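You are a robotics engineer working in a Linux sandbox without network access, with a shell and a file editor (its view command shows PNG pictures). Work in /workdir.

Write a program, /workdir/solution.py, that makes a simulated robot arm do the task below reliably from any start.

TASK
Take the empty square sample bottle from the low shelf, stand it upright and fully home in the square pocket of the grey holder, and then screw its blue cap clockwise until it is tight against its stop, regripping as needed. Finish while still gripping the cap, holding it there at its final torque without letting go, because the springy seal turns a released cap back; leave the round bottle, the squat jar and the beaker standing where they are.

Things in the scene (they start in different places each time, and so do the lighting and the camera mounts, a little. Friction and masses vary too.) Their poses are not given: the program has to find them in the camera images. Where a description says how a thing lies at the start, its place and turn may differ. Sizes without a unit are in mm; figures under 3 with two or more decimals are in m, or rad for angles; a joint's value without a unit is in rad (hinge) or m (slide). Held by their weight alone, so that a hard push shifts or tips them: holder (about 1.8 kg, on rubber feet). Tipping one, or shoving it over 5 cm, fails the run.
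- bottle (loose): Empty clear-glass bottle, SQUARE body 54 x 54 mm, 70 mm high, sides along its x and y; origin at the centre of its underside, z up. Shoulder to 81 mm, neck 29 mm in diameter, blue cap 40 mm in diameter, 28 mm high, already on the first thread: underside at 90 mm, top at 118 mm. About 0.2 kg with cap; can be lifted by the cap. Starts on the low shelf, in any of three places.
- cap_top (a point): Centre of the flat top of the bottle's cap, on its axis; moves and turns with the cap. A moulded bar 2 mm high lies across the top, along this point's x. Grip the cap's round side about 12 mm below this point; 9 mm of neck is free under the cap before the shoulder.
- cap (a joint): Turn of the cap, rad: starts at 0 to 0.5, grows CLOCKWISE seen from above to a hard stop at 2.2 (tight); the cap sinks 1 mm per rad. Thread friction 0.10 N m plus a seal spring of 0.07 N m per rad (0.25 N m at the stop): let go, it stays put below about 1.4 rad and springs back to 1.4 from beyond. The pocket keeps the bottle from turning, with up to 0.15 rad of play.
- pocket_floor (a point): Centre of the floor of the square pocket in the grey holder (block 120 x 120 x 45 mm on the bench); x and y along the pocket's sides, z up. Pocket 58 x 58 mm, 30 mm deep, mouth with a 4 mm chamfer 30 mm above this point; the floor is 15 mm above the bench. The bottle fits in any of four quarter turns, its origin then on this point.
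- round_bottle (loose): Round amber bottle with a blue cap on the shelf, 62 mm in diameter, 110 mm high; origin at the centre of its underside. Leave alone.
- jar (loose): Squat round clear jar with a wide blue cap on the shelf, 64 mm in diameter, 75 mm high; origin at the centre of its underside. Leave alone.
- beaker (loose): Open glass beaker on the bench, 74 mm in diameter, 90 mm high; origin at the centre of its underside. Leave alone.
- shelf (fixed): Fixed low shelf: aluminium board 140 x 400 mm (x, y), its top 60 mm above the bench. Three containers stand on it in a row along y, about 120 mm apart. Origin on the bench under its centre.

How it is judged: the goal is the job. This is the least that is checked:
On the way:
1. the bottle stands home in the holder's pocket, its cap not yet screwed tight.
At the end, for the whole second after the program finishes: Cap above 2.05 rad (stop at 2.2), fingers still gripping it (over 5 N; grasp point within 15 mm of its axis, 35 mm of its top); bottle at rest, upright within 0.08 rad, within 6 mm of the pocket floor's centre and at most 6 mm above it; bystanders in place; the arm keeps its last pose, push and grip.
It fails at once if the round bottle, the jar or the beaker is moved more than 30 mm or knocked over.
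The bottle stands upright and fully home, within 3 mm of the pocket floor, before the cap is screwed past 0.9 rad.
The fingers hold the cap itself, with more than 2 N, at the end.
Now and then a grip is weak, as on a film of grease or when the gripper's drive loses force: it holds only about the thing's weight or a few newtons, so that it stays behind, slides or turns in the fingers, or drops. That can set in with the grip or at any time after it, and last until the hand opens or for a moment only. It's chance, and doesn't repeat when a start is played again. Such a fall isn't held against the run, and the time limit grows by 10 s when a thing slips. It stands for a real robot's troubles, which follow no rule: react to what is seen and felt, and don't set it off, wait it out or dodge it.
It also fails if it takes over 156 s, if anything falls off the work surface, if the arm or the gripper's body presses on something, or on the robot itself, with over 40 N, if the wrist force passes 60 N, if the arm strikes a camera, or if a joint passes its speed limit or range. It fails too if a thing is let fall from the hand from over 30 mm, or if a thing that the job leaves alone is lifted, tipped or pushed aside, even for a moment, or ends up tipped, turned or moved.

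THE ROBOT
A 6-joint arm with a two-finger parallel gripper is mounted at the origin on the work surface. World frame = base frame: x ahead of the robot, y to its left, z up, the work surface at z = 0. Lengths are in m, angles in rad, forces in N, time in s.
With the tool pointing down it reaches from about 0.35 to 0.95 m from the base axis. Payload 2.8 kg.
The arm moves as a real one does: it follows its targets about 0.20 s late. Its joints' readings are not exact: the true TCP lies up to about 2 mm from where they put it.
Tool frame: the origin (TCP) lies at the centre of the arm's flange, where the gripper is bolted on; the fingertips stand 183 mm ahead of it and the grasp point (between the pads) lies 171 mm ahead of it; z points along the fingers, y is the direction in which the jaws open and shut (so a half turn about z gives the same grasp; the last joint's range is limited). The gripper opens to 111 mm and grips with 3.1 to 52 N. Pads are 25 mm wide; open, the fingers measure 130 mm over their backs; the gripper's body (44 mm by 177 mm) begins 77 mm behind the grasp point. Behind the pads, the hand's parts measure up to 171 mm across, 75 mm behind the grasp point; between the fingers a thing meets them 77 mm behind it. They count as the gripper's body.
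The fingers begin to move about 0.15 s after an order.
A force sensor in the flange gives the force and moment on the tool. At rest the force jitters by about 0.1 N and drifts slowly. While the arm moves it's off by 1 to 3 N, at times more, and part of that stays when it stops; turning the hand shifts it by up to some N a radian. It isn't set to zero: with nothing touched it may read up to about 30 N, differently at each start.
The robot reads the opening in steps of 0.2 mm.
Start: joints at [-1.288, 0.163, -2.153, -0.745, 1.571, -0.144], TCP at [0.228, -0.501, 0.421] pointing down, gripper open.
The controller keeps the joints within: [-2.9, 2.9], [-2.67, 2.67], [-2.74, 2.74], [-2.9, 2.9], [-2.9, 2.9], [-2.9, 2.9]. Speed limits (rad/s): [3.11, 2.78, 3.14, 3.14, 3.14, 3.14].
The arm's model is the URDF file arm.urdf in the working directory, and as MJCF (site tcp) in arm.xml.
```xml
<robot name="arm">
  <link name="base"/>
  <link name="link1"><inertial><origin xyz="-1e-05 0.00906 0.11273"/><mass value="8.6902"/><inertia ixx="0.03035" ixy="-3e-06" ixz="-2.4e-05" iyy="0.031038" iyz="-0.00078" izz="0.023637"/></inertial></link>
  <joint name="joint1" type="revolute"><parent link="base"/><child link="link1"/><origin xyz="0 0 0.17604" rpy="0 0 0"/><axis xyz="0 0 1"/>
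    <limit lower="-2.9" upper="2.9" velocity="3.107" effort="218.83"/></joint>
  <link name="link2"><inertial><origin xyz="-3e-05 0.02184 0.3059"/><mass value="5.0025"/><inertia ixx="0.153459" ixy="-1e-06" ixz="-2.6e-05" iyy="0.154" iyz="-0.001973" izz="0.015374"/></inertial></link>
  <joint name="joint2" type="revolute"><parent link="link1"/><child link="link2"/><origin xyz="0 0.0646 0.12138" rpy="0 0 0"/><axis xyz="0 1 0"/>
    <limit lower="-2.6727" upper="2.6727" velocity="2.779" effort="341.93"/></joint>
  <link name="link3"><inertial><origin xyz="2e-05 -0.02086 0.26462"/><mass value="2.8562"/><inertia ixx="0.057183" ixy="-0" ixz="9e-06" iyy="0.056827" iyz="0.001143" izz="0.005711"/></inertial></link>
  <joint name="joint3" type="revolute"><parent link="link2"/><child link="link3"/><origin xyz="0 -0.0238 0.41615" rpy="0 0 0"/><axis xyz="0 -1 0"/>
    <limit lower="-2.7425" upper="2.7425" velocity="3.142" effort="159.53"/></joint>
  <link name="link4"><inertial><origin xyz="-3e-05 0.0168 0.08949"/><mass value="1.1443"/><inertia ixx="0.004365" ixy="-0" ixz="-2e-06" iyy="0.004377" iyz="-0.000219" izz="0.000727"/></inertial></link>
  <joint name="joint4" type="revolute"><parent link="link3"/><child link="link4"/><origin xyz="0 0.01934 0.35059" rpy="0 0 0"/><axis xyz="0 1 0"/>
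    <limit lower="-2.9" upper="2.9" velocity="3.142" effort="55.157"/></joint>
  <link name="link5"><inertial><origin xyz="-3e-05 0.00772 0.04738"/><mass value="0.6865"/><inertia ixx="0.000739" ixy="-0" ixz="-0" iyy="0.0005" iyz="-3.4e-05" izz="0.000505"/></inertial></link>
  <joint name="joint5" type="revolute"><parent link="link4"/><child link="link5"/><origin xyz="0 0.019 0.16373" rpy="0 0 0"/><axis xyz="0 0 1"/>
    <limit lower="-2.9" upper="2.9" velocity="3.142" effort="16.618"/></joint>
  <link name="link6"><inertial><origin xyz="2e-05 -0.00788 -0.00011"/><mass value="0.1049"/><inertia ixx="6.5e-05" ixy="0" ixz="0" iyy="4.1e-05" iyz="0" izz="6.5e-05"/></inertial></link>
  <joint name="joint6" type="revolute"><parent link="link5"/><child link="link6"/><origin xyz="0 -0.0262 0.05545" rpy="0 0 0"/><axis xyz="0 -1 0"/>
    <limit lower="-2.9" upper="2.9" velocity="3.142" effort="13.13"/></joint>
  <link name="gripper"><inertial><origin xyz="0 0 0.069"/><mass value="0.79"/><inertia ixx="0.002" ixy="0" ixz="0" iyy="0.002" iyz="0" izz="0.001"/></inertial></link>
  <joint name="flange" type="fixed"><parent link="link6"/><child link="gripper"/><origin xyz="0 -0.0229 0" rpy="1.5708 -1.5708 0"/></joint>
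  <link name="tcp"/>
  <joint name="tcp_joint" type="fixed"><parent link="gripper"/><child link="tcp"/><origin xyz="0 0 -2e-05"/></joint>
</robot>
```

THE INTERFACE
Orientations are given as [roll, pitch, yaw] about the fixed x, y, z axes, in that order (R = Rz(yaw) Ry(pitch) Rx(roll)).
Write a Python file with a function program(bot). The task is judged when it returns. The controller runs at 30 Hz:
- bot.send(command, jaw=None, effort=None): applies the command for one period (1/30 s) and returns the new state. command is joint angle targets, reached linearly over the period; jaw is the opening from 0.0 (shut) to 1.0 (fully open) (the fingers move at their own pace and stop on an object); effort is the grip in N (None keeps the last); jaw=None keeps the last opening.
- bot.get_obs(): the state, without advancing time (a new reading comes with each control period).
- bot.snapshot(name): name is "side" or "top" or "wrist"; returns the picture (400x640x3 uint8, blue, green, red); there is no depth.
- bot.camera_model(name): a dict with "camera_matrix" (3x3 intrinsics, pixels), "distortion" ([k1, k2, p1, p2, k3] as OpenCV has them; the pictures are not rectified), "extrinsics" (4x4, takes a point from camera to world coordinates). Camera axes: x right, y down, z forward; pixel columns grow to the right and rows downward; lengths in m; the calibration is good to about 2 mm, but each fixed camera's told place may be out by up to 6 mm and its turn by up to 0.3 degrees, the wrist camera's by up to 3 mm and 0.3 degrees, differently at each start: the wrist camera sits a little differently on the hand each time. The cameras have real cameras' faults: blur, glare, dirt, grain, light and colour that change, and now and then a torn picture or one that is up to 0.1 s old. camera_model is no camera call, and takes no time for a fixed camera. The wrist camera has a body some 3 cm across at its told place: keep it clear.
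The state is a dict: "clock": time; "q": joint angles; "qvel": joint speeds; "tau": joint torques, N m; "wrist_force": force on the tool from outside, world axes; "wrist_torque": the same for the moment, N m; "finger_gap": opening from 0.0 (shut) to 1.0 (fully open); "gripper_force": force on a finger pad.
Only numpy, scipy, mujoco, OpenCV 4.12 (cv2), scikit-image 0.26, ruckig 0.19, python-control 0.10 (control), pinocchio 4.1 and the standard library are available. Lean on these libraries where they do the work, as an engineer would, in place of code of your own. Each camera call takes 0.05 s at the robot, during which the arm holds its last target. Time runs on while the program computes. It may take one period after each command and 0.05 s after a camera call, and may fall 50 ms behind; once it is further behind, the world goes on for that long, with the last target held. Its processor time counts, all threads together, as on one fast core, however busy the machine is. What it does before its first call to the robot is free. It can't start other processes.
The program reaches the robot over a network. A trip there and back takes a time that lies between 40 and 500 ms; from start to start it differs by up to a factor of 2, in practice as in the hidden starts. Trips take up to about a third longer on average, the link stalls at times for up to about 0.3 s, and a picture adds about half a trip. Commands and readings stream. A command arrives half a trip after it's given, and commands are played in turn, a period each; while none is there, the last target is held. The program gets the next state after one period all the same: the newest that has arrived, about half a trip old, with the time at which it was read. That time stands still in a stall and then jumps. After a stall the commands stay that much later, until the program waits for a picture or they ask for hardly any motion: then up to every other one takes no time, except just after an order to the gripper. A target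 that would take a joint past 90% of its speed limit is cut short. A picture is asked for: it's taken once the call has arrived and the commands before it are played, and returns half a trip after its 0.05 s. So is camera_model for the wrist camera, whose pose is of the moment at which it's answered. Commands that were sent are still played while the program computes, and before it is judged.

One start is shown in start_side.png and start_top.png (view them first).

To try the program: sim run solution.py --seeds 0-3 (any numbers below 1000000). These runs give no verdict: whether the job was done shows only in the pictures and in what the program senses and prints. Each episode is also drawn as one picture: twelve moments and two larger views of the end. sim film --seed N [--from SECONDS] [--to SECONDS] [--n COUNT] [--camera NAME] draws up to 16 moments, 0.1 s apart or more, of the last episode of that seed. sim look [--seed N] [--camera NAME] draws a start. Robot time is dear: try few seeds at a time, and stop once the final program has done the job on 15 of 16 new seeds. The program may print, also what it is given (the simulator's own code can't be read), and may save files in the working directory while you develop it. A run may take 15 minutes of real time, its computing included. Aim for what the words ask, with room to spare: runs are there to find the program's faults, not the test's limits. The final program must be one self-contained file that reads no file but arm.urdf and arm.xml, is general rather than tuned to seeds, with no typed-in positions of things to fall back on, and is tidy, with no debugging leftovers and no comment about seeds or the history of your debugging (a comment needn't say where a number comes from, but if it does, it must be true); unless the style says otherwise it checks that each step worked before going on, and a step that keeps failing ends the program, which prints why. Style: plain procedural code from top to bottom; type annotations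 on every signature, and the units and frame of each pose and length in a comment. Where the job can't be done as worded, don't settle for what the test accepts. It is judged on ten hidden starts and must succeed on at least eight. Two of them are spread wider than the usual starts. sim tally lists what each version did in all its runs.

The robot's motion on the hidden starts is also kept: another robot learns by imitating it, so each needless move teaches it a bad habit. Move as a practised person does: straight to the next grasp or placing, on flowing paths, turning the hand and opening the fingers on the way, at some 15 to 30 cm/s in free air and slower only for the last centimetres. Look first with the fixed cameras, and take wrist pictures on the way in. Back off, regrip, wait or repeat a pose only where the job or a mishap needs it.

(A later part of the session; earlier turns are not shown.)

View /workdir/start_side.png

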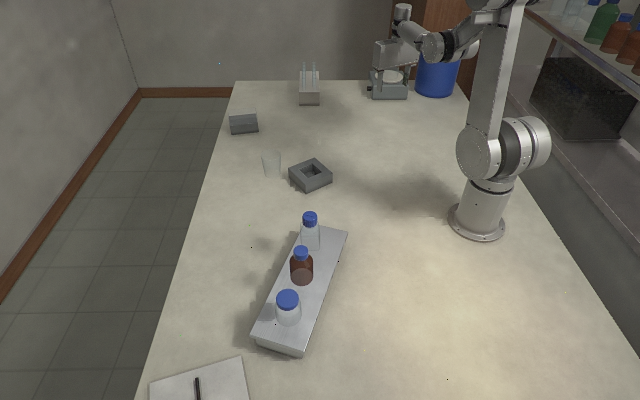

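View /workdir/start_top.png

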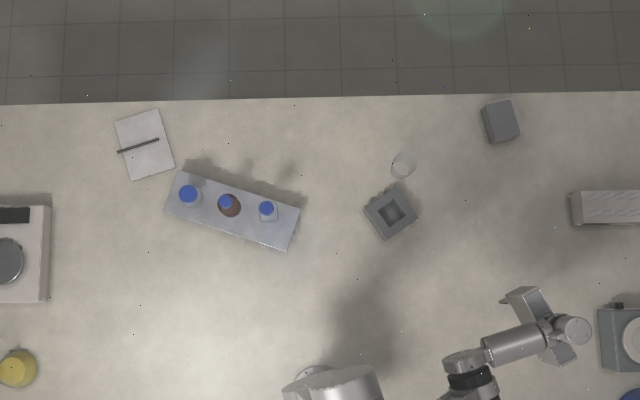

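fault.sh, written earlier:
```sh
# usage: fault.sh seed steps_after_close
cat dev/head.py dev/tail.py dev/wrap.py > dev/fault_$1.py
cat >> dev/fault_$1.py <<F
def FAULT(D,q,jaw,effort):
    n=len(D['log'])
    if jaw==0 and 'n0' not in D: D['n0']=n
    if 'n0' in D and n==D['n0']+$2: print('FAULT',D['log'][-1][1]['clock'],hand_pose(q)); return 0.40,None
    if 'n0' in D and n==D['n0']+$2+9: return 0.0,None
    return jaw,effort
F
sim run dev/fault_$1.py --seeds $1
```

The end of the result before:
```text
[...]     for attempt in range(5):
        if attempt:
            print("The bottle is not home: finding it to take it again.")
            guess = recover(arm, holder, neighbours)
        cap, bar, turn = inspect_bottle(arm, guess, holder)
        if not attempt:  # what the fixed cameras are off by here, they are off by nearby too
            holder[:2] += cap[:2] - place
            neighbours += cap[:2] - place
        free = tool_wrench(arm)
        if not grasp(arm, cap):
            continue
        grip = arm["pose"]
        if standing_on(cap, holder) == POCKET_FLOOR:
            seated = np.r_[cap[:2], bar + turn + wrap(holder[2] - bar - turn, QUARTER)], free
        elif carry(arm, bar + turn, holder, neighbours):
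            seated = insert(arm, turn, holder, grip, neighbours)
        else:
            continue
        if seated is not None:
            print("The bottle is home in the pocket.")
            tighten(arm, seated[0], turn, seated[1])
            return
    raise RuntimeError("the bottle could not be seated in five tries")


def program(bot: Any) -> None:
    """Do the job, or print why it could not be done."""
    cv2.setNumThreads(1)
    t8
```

```bash
cd /workdir; python3 dev/show.py data/run_219688006358_1938.pkl; p=$(sim film --seed 27 --from 25 --to 30 --n 6 --camera wrist | grep -o '/workdir.*png'); p2=$(sim film --seed 27 --from 79.5 --to 84.5 --n 6 --camera wrist | grep -o '/workdir.*png'); python3 -c "
import cv2,numpy as np;cv2.imwrite('pics/f.png',np.vstack([cv2.imread('$p'),cv2.imread('$p2')]))"
```

View /workdir/pics/f.png

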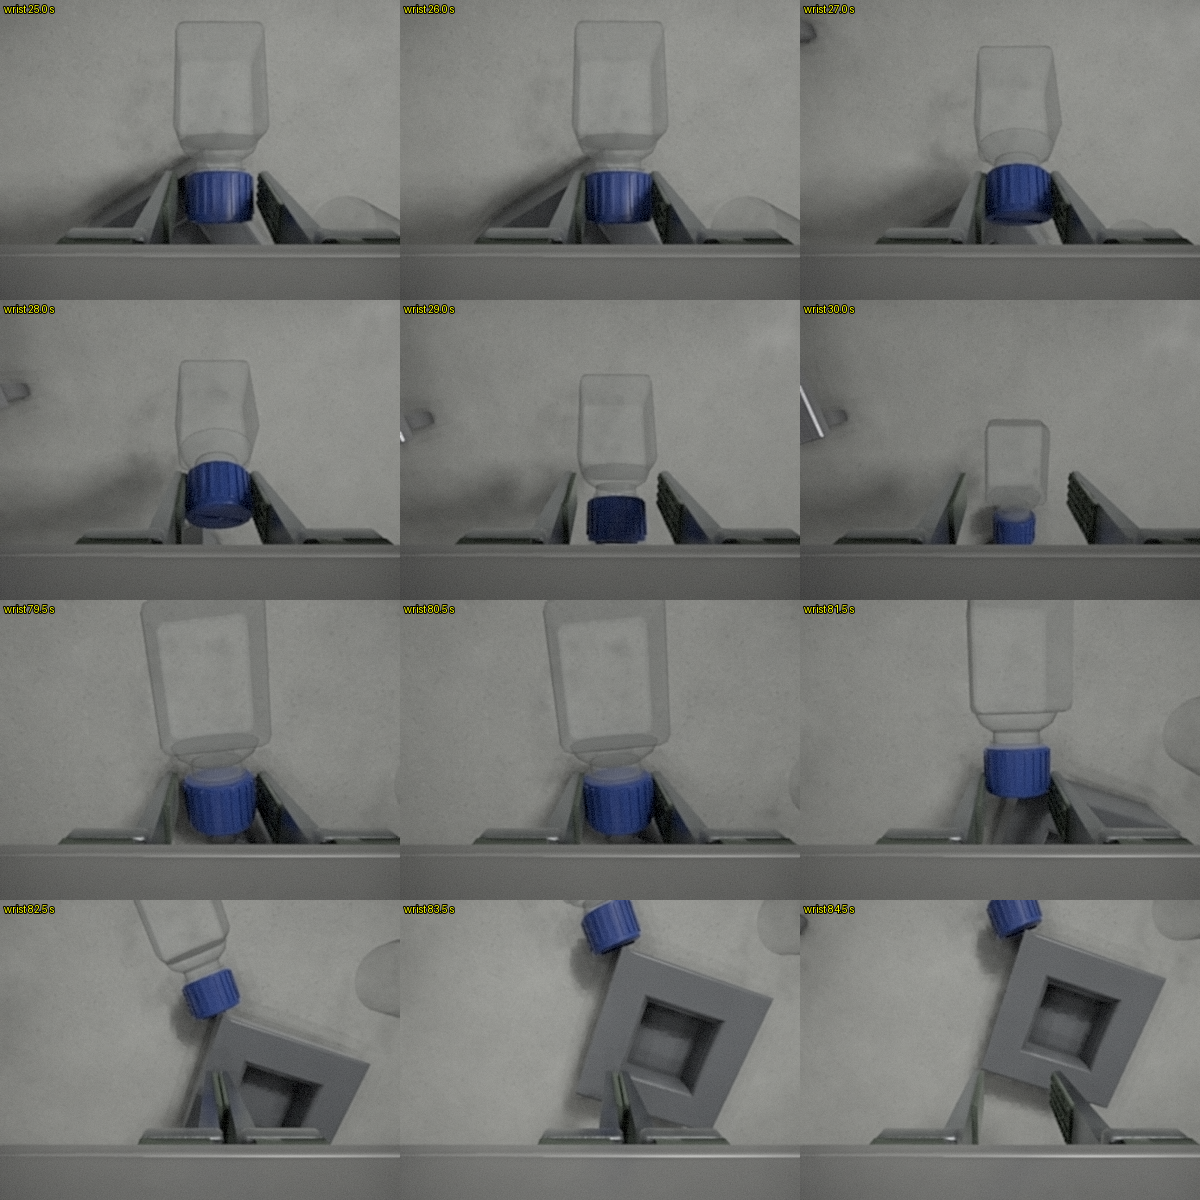

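```bash
cd /workdir; python3 - <<'E'
def rep(a,b):
    global t
    assert a in t,a
    t=t.replace(a,b)
def sub(a,b,new):
    global t
    i=t.index(a);j=t.index(b,i);t=t[:i]+new+t[j:]
t=open('dev/head.py').read()
sub("def solve_joints","    for _ in range(30)",'''def solve_joints(pose: Array, pitch: float, joints: Array) -> Array:
    """Joint angles for a hand pose, pitched (rad) about the jaws' axis, from nearby ones."""
    axes = pin.rpy.rpyToMatrix(np.pi, pitch, pose[3])
    goal = pin.SE3(axes, pose[:3] - GRASP_REACH * axes[:, 2])
''')
rep("        for floor in (0.0, SHELF_TOP):\n            cap = at_h","        ends = [0, np.pi] if tilt == QUARTER else [0]  # a level cap looks alike from both ends\n        for floor in (0.0, SHELF_TOP):\n            cap = at_h")
rep("fit.x[3] + np.linspace(-0.24, 0.24, 25)","fit.x[3] + np.add.outer(ends, np.linspace(-0.24, 0.24, 25)).ravel()")
rep("CARRY_GRIP = 18.0  # N; on the pocket's rim the cap slides in the pads before the wrist is overloaded","CARRY_GRIP = 18.0  # N; on the pocket's rim the cap slides before the wrist is overloaded")
rep('''            fit = optimize.least_squares(misfit, guess, loss="cauchy", x_scale=0.001, args=(extent,))''','''            fit = optimize.least_squares(misfit, guess, loss="cauchy", x_scale=1e-3, args=(extent,))''')
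rep("start, 1.0], x_scale=[1, 1, 1, 50, 50])","start, 1.0],\n                                     x_scale=[1, 1, 1, 50, 50])")
open('dev/head.py','w').write(t)
t=open('dev/tail.py').read()
rep('"calibrated": False}','"calibrated": False, "pitch": 0.0}')
rep('solve_joints(pose, arm["joints"])','solve_joints(pose, arm["pitch"], arm["joints"])')
sub("def stand_up","def recover",'''def hand_fits(pose: Array, neighbours: Array) -> bool:
    """Whether a low hand pose is in reach and clear of the neighbours (m, world frame)."""
    beside = np.abs((neighbours - pose[:2]) @ rotation(pose[3])[:2, :2])  # m along tool x and y
    return np.hypot(*pose[:2]) > NEAREST_REACH and not np.all(beside < [0.06, 0.125], axis=1).any()


def stand_up(arm: Arm, cap: Array, heading: float, tilt: float, neighbours: Array) -> Array:
    """Pinch the cap of the fallen bottle and swing it up about the edge of its base; gives the
    cap's new centre. Places in m, the heading from base to cap and the tilt in rad, world frame."""
    yaw = arm["pose"][3] + wrap(heading - arm["pose"][3], np.pi)
    edge = cap - rotation(heading, tilt) @ EDGE_TO_CAP
    shares = (1 - np.cos(np.linspace(0, np.pi, 100))) / 2
    arc = [raised(np.r_[edge + rotation(heading, tilt * (1 - share)) @ EDGE_TO_CAP, yaw], -0.005)
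           for share in shares]
    if not all(hand_fits(pose, neighbours) for pose in arc if pose[2] < 0.1):
        raise RuntimeError("the bottle has fallen over where the hand cannot get at it")
    above, free = raised(arc[0], arm["pose"][2] - arc[0][2]), tool_wrench(arm)
    order_jaws(arm, 2 * CAP_RADIUS + 0.012)
    if move(arm, [above, raised(above, -0.02), arc[0]],  # slowly where shelf or holder could be met
            lambda heights: np.interp(heights, [0.075, 0.14], [0.006, 0.15]),
            lambda: load(arm, free)[2] > 5.0):
        move(arm, [above])
        raise RuntimeError("something is in the way of the fallen bottle's cap")

    # Its weight swivels the bottle only part of the way: the hand tips over to do the rest.
    flange = arc[-1] - [0.09 * np.cos(heading), 0.09 * np.sin(heading), 0, 0]
    pitch = -0.55 * np.cos(heading - yaw) if hand_fits(flange, neighbours) else 0.0
    if close_on_cap(arm, PIVOT_GRIP):
        for pose, share in zip(arc, shares):
            arm["pitch"] = pitch * share ** 3
            step(arm, pose)
        hold(arm, 0.3)
    release(arm)
    low, pitch = arm["pose"], arm["pitch"]
    for share in shares[1::2]:
        arm["pitch"] = pitch * (1 - share)
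        step(arm, raised(low, share * (above[2] - low[2])))
    return raised(arc[-1], 0.005)[:3]


''')
rep('''            scores = sum(cv2.dilate(cap_scores(v, height, CAP_RADIUS), np.ones((3, 3))) for v in views)''','''            scores = sum(cv2.dilate(cap_scores(view, height, CAP_RADIUS), np.ones((3, 3)))
                         for view in views)''')
rep("> 0.7:  # more than one camera can give","> 0.7:")
rep('''        high = [start, start + first * line + aside, start + second * line + aside, goal]
        high = [np.r_[pose[:2], height + GRIP_HEIGHT, pose[3]] for pose in high]
        return [raised(start, 0.015), *high,''','''        track = [start, start + first * line + aside, start + second * line + aside, goal]
        aloft = [np.r_[pose[:2], height + GRIP_HEIGHT, pose[3]] for pose in track]
        return [raised(start, 0.015), *aloft,''')
rep("    order_jaws(arm, 0.0, effort)\n    return hold(arm, 1.8,","    order_jaws(arm, 0.0, effort)\n    return hold(arm, 2.2,")
# a failed grip leaves the bottle where it stood: only rise and look again
rep('''        if attempt:
            print("The bottle is not home: finding it to take it again.")
            guess = recover(arm, holder, neighbours)
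''','''        if attempt:
            print("The bottle is not home: finding it to take it again.")
            guess = recover(arm, holder, neighbours)
''')
rep('''    move(arm, [raised(grip, 0.7 * HOVER), raised(grip, 0.3 * HOVER), grip])
    return close_on_cap(arm, CARRY_GRIP)''','''    move(arm, [raised(grip, 0.7 * HOVER), raised(grip, 0.3 * HOVER), grip])
    if close_on_cap(arm, CARRY_GRIP):
        return True
    if not has_cap(arm):
        return False
    print("The grip is weak: gripping again.")
    release(arm)
    return close_on_cap(arm, CARRY_GRIP)''')
rep("    hold(arm, 1.5, lambda: not has_cap(arm))\n","    hold(arm, 2.0, lambda: arm[\"state\"][\"finger_gap\"] * JAW_SPAN > 2 * CAP_RADIUS + 0.003)\n")
open('dev/tail.py','w').write(t)
E
cat dev/head.py dev/tail.py | grep -v 'print("DBG' | awk 'length>100'; bash dev/fault.sh 27 84 & 
cat dev/head.py dev/tail.py dev/wrap.py > dev/jam.py; cat >> dev/jam.py <<'E'
_aim=aim;_n=[]
def aim(arm,turn,holder):
    _n.append(1);return _aim(arm,turn+(0.4 if len(_n)==1 else 0),holder)
E
sim run dev/jam.py --seeds 26 > /tmp/o; wait; cat /tmp/o
```

```text
    """The wrist's reading, force (N) over moment (N m), in tool axes, with which its offset turns."""
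    """Force (N) and moment (N m) on the tool in world axes, given its wrench with nothing touched."""
    frame) and the free wrench; None if it slipped, or had to be put back at the hand pose `grip`."""
            needed = CAP_STOP - min(read_turn(arm, seat), 1.2) + 0.6  # rad of the last joint's range
seed 27: ran (30.97 s, 1.2 s of it while the program computed)
  peaks (forces smoothed over 0.04 s; joint_speed as a share of its limit): {'wrist_N': 38.84, 'joint_speed': 0.25}
  printed:
    /workdir/data/run_220005230939_1938.pkl
    DBG survey [0.488 0.175] [0.494 0.277 0.449 0.04 ] [ 0.5535 -0.2862  0.1746] 0.5525299906730652 0.544045627117157
    DBG cap (array([0.4828, 0.1771, 0.1659]), 0.21100819393263626) [ 0.0663 -0.0111  0.0179] True
    DBG body [0.4822 0.177  0.164 ] 2.426007660272118 95.07222659600733 0.30000000000000004 0.300513539160632
    FAULT 10.7417 [ 0.5732 -0.1205  0.216   0.4645]
    The bottle is not home: finding it to take it again.
    DBG found (1.5412561893463135, np.float64(0.6320000000000003), np.float64(-0.2719999999999997), np.float64(0.027))
    DBG fallen (array([ 0.633 , -0.2645,  0.027 ]), np.float64(4.191480867279054), 1.5707963267948966) 0.6600616473052212
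    The bottle has fallen over: standing it up.
    Stopped: something is in the way of the fallen bottle's cap.
    END 0.0 [-0.0251  0.0085 -0.0184]
seed 27 drawn, picture: /workdir/pics/film_33_27.png
1 run
seed 26: ran (56.01 s, 1.33 s of it while the program computed)
  peaks (forces smoothed over 0.04 s; joint_speed as a share of its limit): {'wrist_N': 36.47, 'joint_speed': 0.35}
  printed:
    /workdir/data/run_220005231039_3779.pkl
    DBG survey [0.605 0.268] [0.563 0.142 0.515 0.028] [ 0.5004 -0.2263  0.4923] 0.5644111037254333 0.5101142525672913
    DBG cap (array([0.606 , 0.2664, 0.162 ]), 0.7998520388277512) [ 0.068  -0.009   0.0208] True
    DBG body [0.6067 0.2666 0.164 ] 1.53588974175501 108.28765321043502 0.33999999999999997 0.3816471628941559
    DBG over [ 0.0007  0.0008 -0.0004] 0.43658946523665065 [ 0.0033 -0.0002 -0.0062] 0.5149783013725415
    DBG short 0.03004026567351878
    The bottle caught in the pocket's mouth: shifting it off that edge.
    DBG away [-0.0008  0.0024  0.      0.    ]
    DBG short 0.029480947699233956
    The bottle caught in the pocket's mouth: shifting it off that edge.
    DBG away [-0.0005  0.0025  0.      0.    ]
    DBG short 0.029124127768263924
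    The bottle caught in the pocket's mouth: shifting it off that edge.
    DBG away [ 0.0003  0.0025 -0.      0.    ]
    The bottle does not go in: standing it down for a fresh look and grip.
    The bottle is not home: finding it to take it again.
    DBG found (1.7137491703033447, np.float64(0.6080000000000003), np.float64(0.2650000000000008), np.float64(0.167))
    DBG fallen None 0.12
    DBG cap (array([0.6093, 0.2677, 0.1688]), 0.22608701102062412) [ 0.068  -0.009   0.0208] True
    DBG body [0.6078 0.2674 0.164 ] 1.5533430342749532 109.90664303870645 0.31999999999999995 0.39753338217992884
    DBG over [ 0.      0.0006 -0.0004] 0.45597887650134084 [0.003 0.    0.   ] 0.5175806284500416
    DBG short 0.0007971141609464383
    The bottle is home in the pocket.
    DBG screw 2.054373624942093 1.9686875495839207 1.9550000000000005 0.004072299163504615 [0.0006 0.     0.0004]
    DBG final [ 0.0008 -0.0002  0.    ] 0.4739986930057114 2.359851075232231 38.18385775372171
    The cap is tight and held against its stop with 0.42 N m to spare.
    END 22.990150451660156 [0.0113 0.0033 0.0347]
seed 26 drawn, picture: /workdir/pics/film_34_26.png
1 run
```

```bash
cd /workdir; python3 - <<'E'
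t=open('dev/tail.py').read()
for a,b in (("force (N) over moment (N m), in tool axes, with which its offset turns.","force (N) over moment (N m), in tool axes: its offset turns too."),("in world axes, given its wrench with nothing touched.","in world axes, less the wrench read when free."),("None if it slipped, or had to be put back at the hand pose `grip`.","None if it slipped or was put back at the hand pose `grip`."),("# rad of the last joint's range","# rad of joint range")):
    assert a in t;t=t.replace(a,b)
open('dev/tail.py','w').write(t)
E
bash dev/fault.sh 14 68
```

```text
seed 14: ran (60.33 s, 1.27 s of it while the program computed)
  peaks (forces smoothed over 0.04 s; joint_speed as a share of its limit): {'wrist_N': 14.78, 'joint_speed': 0.35}
  printed:
    /workdir/data/run_220056713200_4367.pkl
    DBG survey [0.65  0.187] [0.644 0.406 0.653 0.286] [ 0.5685 -0.3198  0.4673] 0.575421929359436 0.5311501026153564
    DBG cap (array([0.6521, 0.1808, 0.1649]), 0.29262672781614185) [ 0.0682 -0.0099  0.0198] True
    DBG body [0.6518 0.1807 0.164 ] 0.3141592653589793 97.43614098360368 0.1 0.2929597041031548
    FAULT 10.5167 [ 0.6214 -0.0104  0.216   0.0578]
    The bottle is not home: finding it to take it again.
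    DBG found (1.5394797325134277, np.float64(0.47900000000000026), np.float64(-0.09499999999999953), np.float64(0.047))
    DBG fallen (array([ 0.478 , -0.1013,  0.027 ]), np.float64(3.5421685485607615), 1.5707963267948966) 0.7776705159955548
    The bottle has fallen over: standing it up.
    DBG cap (array([ 0.5999, -0.0502,  0.1029]), 0.2982260422696754) [ 0.0682 -0.0099  0.0198] True
    DBG body [ 0.6002 -0.05    0.104 ] 0.3141592653589793 86.52376417590256 0.07999999999999999 0.5559569743025159
    DBG over [0.0013 0.0011 0.0012] 0.38226992019737693 [-0.004   0.0025  0.0063] 0.4607240374791695
    DBG short 0.0011649081075434387
    The bottle is home in the pocket.
    DBG screw 2.2959343706514956 2.2146552359417413 2.1950000000000003 0.4254176891837167 [0.0001 0.0001 0.0004]
    DBG final [-0.     -0.0006  0.0021] 0.6945622579293698 2.3585543677521748 31.26087962125485
    The cap is tight and held against its stop with 0.29 N m to spare.
    END 23.00192356109619 [-0.0037 -0.0089  0.0117]
seed 14 drawn, picture: /workdir/pics/film_35_14.png
1 run
```

```bash
cd /workdir; cat dev/head.py dev/tail.py | grep -v 'print("DBG' > solution.py; python3 -m pyflakes solution.py 2>&1 | head; sim run solution.py --seeds 1000-1007 | tee /tmp/o
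cat > dev/ends.py <<'E'
import re,cv2,numpy as np
ims=[cv2.resize(cv2.imread(p)[675:],(880,330),interpolation=cv2.INTER_AREA) for p in re.findall(r'/workdir/pics/film\S+png',open('/tmp/o').read())]
cv2.imwrite('pics/m.png',np.vstack([np.hstack(ims[i:i+2]) for i in range(0,len(ims),2)]))
E
python3 dev/ends.py
```

View /workdir/pics/m.png

```text
seed 1000: ran (25.71 s, 0.5 s of it while the program computed)
  peaks (forces smoothed over 0.04 s; joint_speed as a share of its limit): {'wrist_N': 20.92, 'joint_speed': 0.35}
  printed:
    The bottle is home in the pocket.
    The cap is tight and held against its stop with 0.38 N m to spare.
seed 1001: ran (30.59 s, 0.5 s of it while the program computed)
  peaks (forces smoothed over 0.04 s; joint_speed as a share of its limit): {'wrist_N': 15.56, 'joint_speed': 0.35}
  printed:
    The bottle caught in the pocket's mouth: shifting it off that edge.
    The bottle caught in the pocket's mouth: shifting it off that edge.
    The bottle is home in the pocket.
    The cap is tight and held against its stop with 0.46 N m to spare.
seed 1002: ran (21.43 s, 0.49 s of it while the program computed)
  peaks (forces smoothed over 0.04 s; joint_speed as a share of its limit): {'wrist_N': 12.88, 'joint_speed': 0.35}
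  printed:
    The bottle is home in the pocket.
    The cap is tight and held against its stop with 0.36 N m to spare.
seed 1003: ran (26.85 s, 0.49 s of it while the program computed)
  peaks (forces smoothed over 0.04 s; joint_speed as a share of its limit): {'wrist_N': 30.92, 'joint_speed': 0.35}
  printed:
    The bottle caught in the pocket's mouth: shifting it off that edge.
    The bottle is home in the pocket.
    The cap is tight and held against its stop with 0.30 N m to spare.
seed 1004: ran (26.03 s, 0.51 s of it while the program computed)
  peaks (forces smoothed over 0.04 s; joint_speed as a share of its limit): {'wrist_N': 13.49, 'joint_speed': 0.35}
  printed:
    The bottle caught in the pocket's mouth: shifting it off that edge.
    The bottle is home in the pocket.
    The cap is tight and held against its stop with 0.32 N m to spare.
seed 1005: ran (23.57 s, 0.48 s of it while the program computed)
  peaks (forces smoothed over 0.04 s; joint_speed as a share of its limit): {'wrist_N': 15.88, 'joint_speed': 0.35}
  printed:
    The bottle is home in the pocket.
    The cap is tight and held against its stop with 0.48 N m to spare.
seed 1006: ran (22.89 s, 0.52 s of it while the program computed)
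  peaks (forces smoothed over 0.04 s; joint_speed as a share of its limit): {'wrist_N': 20.11, 'joint_speed': 0.35}
  printed:
    The bottle is home in the pocket.
    The cap is tight and held against its stop with 0.37 N m to spare.
seed 1007: ran (21.27 s, 0.5 s of it while the program computed)
  peaks (forces smoothed over 0.04 s; joint_speed as a share of its limit): {'wrist_N': 13.08, 'joint_speed': 0.35}
  printed:
    The bottle is home in the pocket.
    The cap is tight and held against its stop with 0.41 N m to spare.
seed 1000 drawn, picture: /workdir/pics/film_43_1000.png
seed 1001 drawn, picture: /workdir/pics/film_43_1001.png
seed 1002 drawn, picture: /workdir/pics/film_43_1002.png
seed 1003 drawn, picture: /workdir/pics/film_43_1003.png
seed 1004 drawn, picture: /workdir/pics/film_43_1004.png
seed 1005 drawn, picture: /workdir/pics/film_43_1005.png
seed 1006 drawn, picture: /workdir/pics/film_43_1006.png
seed 1007 drawn, picture: /workdir/pics/film_43_1007.png
8 run
```

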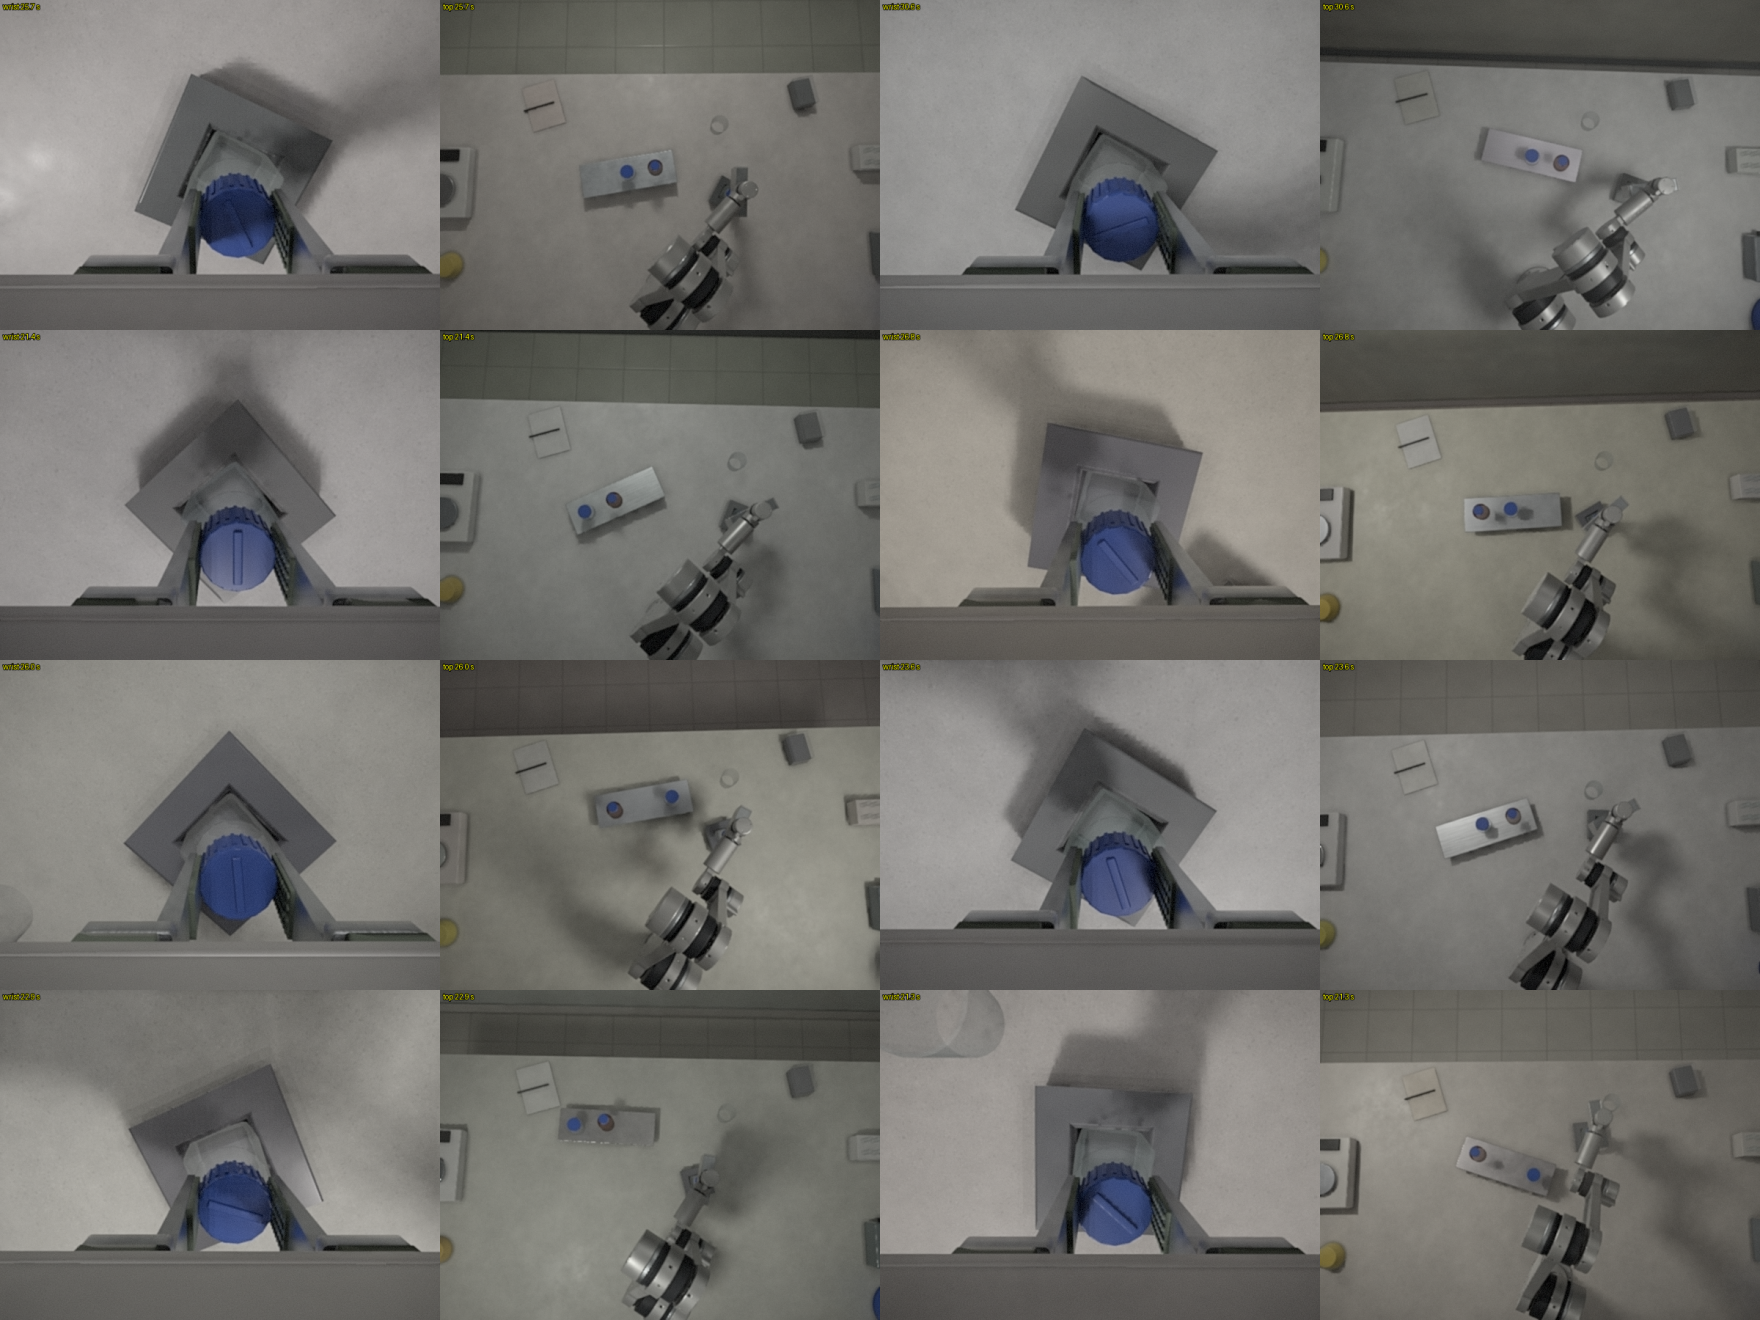

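```bash
cd /workdir; cp solution.py dev/v1.py; cat dev/head.py dev/tail.py dev/wrap.py > dev/try.py; sim run dev/try.py --seeds 1001,1003,1004 | grep -v drawn; python3 dev/show.py 3
cat > dev/t13.py <<'E'
from load import *
fs=sorted(glob.glob('data/run_*'))[-3:]
f,ax=plt.subplots(1,3,figsize=(21,8))
for fn,a in zip(fs,ax.flat):
    D,V=load(fn);v=V[0];c=at_height(v,fit_cap(v,np.r_[v['hand'][:2],.164],.03)[0],.164);turn=fit_turn(v,c,fit_bar(v,c)[0])[0]
    v=V[1];c=at_height(v,fit_cap(v,v['hand'][:3],.03)[0],v['hand'][2]-.002);T=v['T']
    h=fit_holder(without(v,cap_rims(c,1.15*np.eye(3)),transform(T,FINGER_SOLID),transform(T,FINGER_SOLID*[1,-1,1])),D['holder'],.02)[0]
    im=v['im'][...,::-1].astype(float);a.imshow(np.clip(im/np.percentile(im[100:300,240:440],90),0,1),interpolation='bicubic');a.set_title(fn)
    for e in [*square_edges(h[None],.06,.045)[0],*square_edges(h[None],.032,.045)[0]]:a.plot(*project(v,e).T,'r:',lw=1)
    p=np.r_[c[:2]+BASE_OFFSET*T[:2,0],fit_bar(v,c)[0]+turn][None]
    for e in square_edges(p,.027,c[2]-.104)[0]:a.plot(*project(v,e).T,'y:',lw=1.3)
    a.plot(*project(v,cap_rims(c,np.eye(3))).T,'g.',ms=2);a.set_xlim(220,460);a.set_ylim(330,80)
plt.tight_layout();plt.savefig('pics/m.png',dpi=95)
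E
python3 dev/t13.py
```

View /workdir/pics/p.png

View /workdir/pics/m.png

```text
seed 1001: ran (62.19 s, 1.28 s of it while the program computed)
  peaks (forces smoothed over 0.04 s; joint_speed as a share of its limit): {'wrist_N': 29.33, 'joint_speed': 0.35}
  printed:
    /workdir/data/run_220200351391_5625.pkl
    DBG survey [0.599 0.157] [ 0.515 -0.08   0.539  0.04 ] [ 0.4095 -0.3824  1.2965] 0.5705613493919373 0.5824277400970459
    DBG cap (array([0.5941, 0.1626, 0.1648]), 0.3323684802225273) [ 0.0675 -0.0112  0.0191] True
    DBG body [0.5938 0.1627 0.164 ] 1.7278759594743862 48.68361775640032 0.18000000000000002 0.4282707801626472
    DBG over [0.0003 0.0002 0.    ] 0.5140760526004726 [ 0.007  -0.0018 -0.0125] 0.6219459421817586
    DBG short 0.030500884463545236
    The bottle caught in the pocket's mouth: shifting it off that edge.
    DBG away [-0.001  -0.0023  0.      0.    ]
    DBG short 0.029957901565123624
    The bottle caught in the pocket's mouth: shifting it off that edge.
    DBG away [ 0.0016 -0.0019  0.      0.    ]
    DBG short 0.02990001954680019
    The bottle caught in the pocket's mouth: shifting it off that edge.
    DBG away [ 0.0022 -0.0012  0.      0.    ]
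    The bottle does not go in: standing it down for a fresh look and grip.
    The bottle is not home: finding it to take it again.
    DBG found (1.2851731777191162, np.float64(0.5930000000000004), np.float64(0.1600000000000007), np.float64(0.167))
    DBG fallen None 0.12
    DBG cap (array([0.5925, 0.1632, 0.1648]), 0.25180727279536086) [ 0.0675 -0.0112  0.0191] True
    DBG body [0.5922 0.1632 0.164 ] 1.710422666954443 33.29455932801873 0.16 0.41695056630227767
    DBG over [ 0.0009 -0.0003  0.0009] 0.6427829704112469 [ 0.0072 -0.0012 -0.0188] 0.6074651421848729
    DBG short 0.02945823012347057
    The bottle caught in the pocket's mouth: shifting it off that edge.
    DBG away [ 0.0007 -0.0024  0.      0.    ]
    DBG short 0.029675359921005257
    The bottle caught in the pocket's mouth: shifting it off that edge.
    DBG away [-0.0017  0.0019  0.      0.    ]
    DBG short 0.0009867120040557564
    The bottle is home in the pocket.
    DBG screw 2.213191899859473 2.1453201376351956 2.115 0.222040434334683 [ 0.     -0.0008 -0.0002]
    DBG final [-0.0003 -0.0009  0.0014] 0.6875002870701223 2.324944490192345 19.73355553256709
    The cap is tight and held against its stop with 0.48 N m to spare.
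    END 22.968473732471466 [ 0.0106 -0.0344 -0.0094]
seed 1003: ran (24.24 s, 0.63 s of it while the program computed)
  peaks (forces smoothed over 0.04 s; joint_speed as a share of its limit): {'wrist_N': 14.8, 'joint_speed': 0.35}
  printed:
    /workdir/data/run_220200415413_479.pkl
    DBG survey [ 0.455 -0.005] [0.476 0.259 0.479 0.139] [ 0.4333 -0.2031  0.5798] 0.503105103969574 0.4437359571456909
    DBG cap (array([ 0.4494, -0.004 ,  0.1613]), 0.21068710452624373) [ 0.0684 -0.0098  0.0197] True
    DBG body [ 0.4503 -0.0038  0.164 ] 0.767944870877505 73.32503465903338 0.36 0.40226297700539804
    DBG over [ 0.0001  0.0005 -0.002 ] 1.0264924444163768 [-0.004  -0.0035 -0.0188] 0.40342188566795534
    DBG short 0.0011386865041976835
    The bottle is home in the pocket.
    DBG screw 2.0213357228794147 1.9452148578370174 1.9150000000000005 -0.16706495932831916 [-0.0002  0.0004 -0.0005]
    DBG final [-0.0046 -0.0032  0.0209] 1.0345775715210053 2.3587879051524583 86.6501995350864
    DBG final [-0.0031 -0.0026  0.0162] 1.0982543049632767 2.3587879051524583 108.13864989545672
    DBG final [0.0001 0.0002 0.0005] 0.9651458662546588 2.3587879051524583 101.27017119101919
    The cap is tight and held against its stop with 0.44 N m to spare.
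    END 22.999951243400574 [-0.0054 -0.017  -0.0027]
seed 1004: ran (27.53 s, 0.68 s of it while the program computed)
  peaks (forces smoothed over 0.04 s; joint_speed as a share of its limit): {'wrist_N': 13.17, 'joint_speed': 0.35}
  printed:
    /workdir/data/run_220200350295_1947.pkl
    DBG survey [0.584 0.082] [ 0.578  0.181  0.62  -0.05 ] [ 0.4693 -0.2617  0.293 ] 0.5391638875007629 0.5169463753700256
    DBG cap (array([0.5825, 0.0919, 0.1597]), 0.4601489912797517) [ 0.0675 -0.0095  0.0218] True
    DBG body [0.5839 0.0919 0.164 ] 0.10471975511965978 155.40100653854114 0.38 0.4042268720847378
    DBG over [ 0.0005  0.0001 -0.0002] 0.6598105409964887 [-0.0044 -0.0007  0.0125] 0.5268744475332143
    DBG short 0.02935860510570773
    The bottle caught in the pocket's mouth: shifting it off that edge.
    DBG away [ 0.0017  0.0018 -0.      0.    ]
    DBG short 0.0012758060400708815
    The bottle is home in the pocket.
    DBG screw 1.9598585665261385 1.8976644095005888 1.8950000000000005 0.33214291955630926 [ 0.0005  0.     -0.0001]
    DBG final [-0.0002 -0.0029  0.0014] 0.757415687291541 2.312678027592628 189.0866162100955
    The cap is tight and held against its stop with 0.32 N m to spare.
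    END 23.021377623081207 [-0.0014  0.0091  0.0235]
3 run
```

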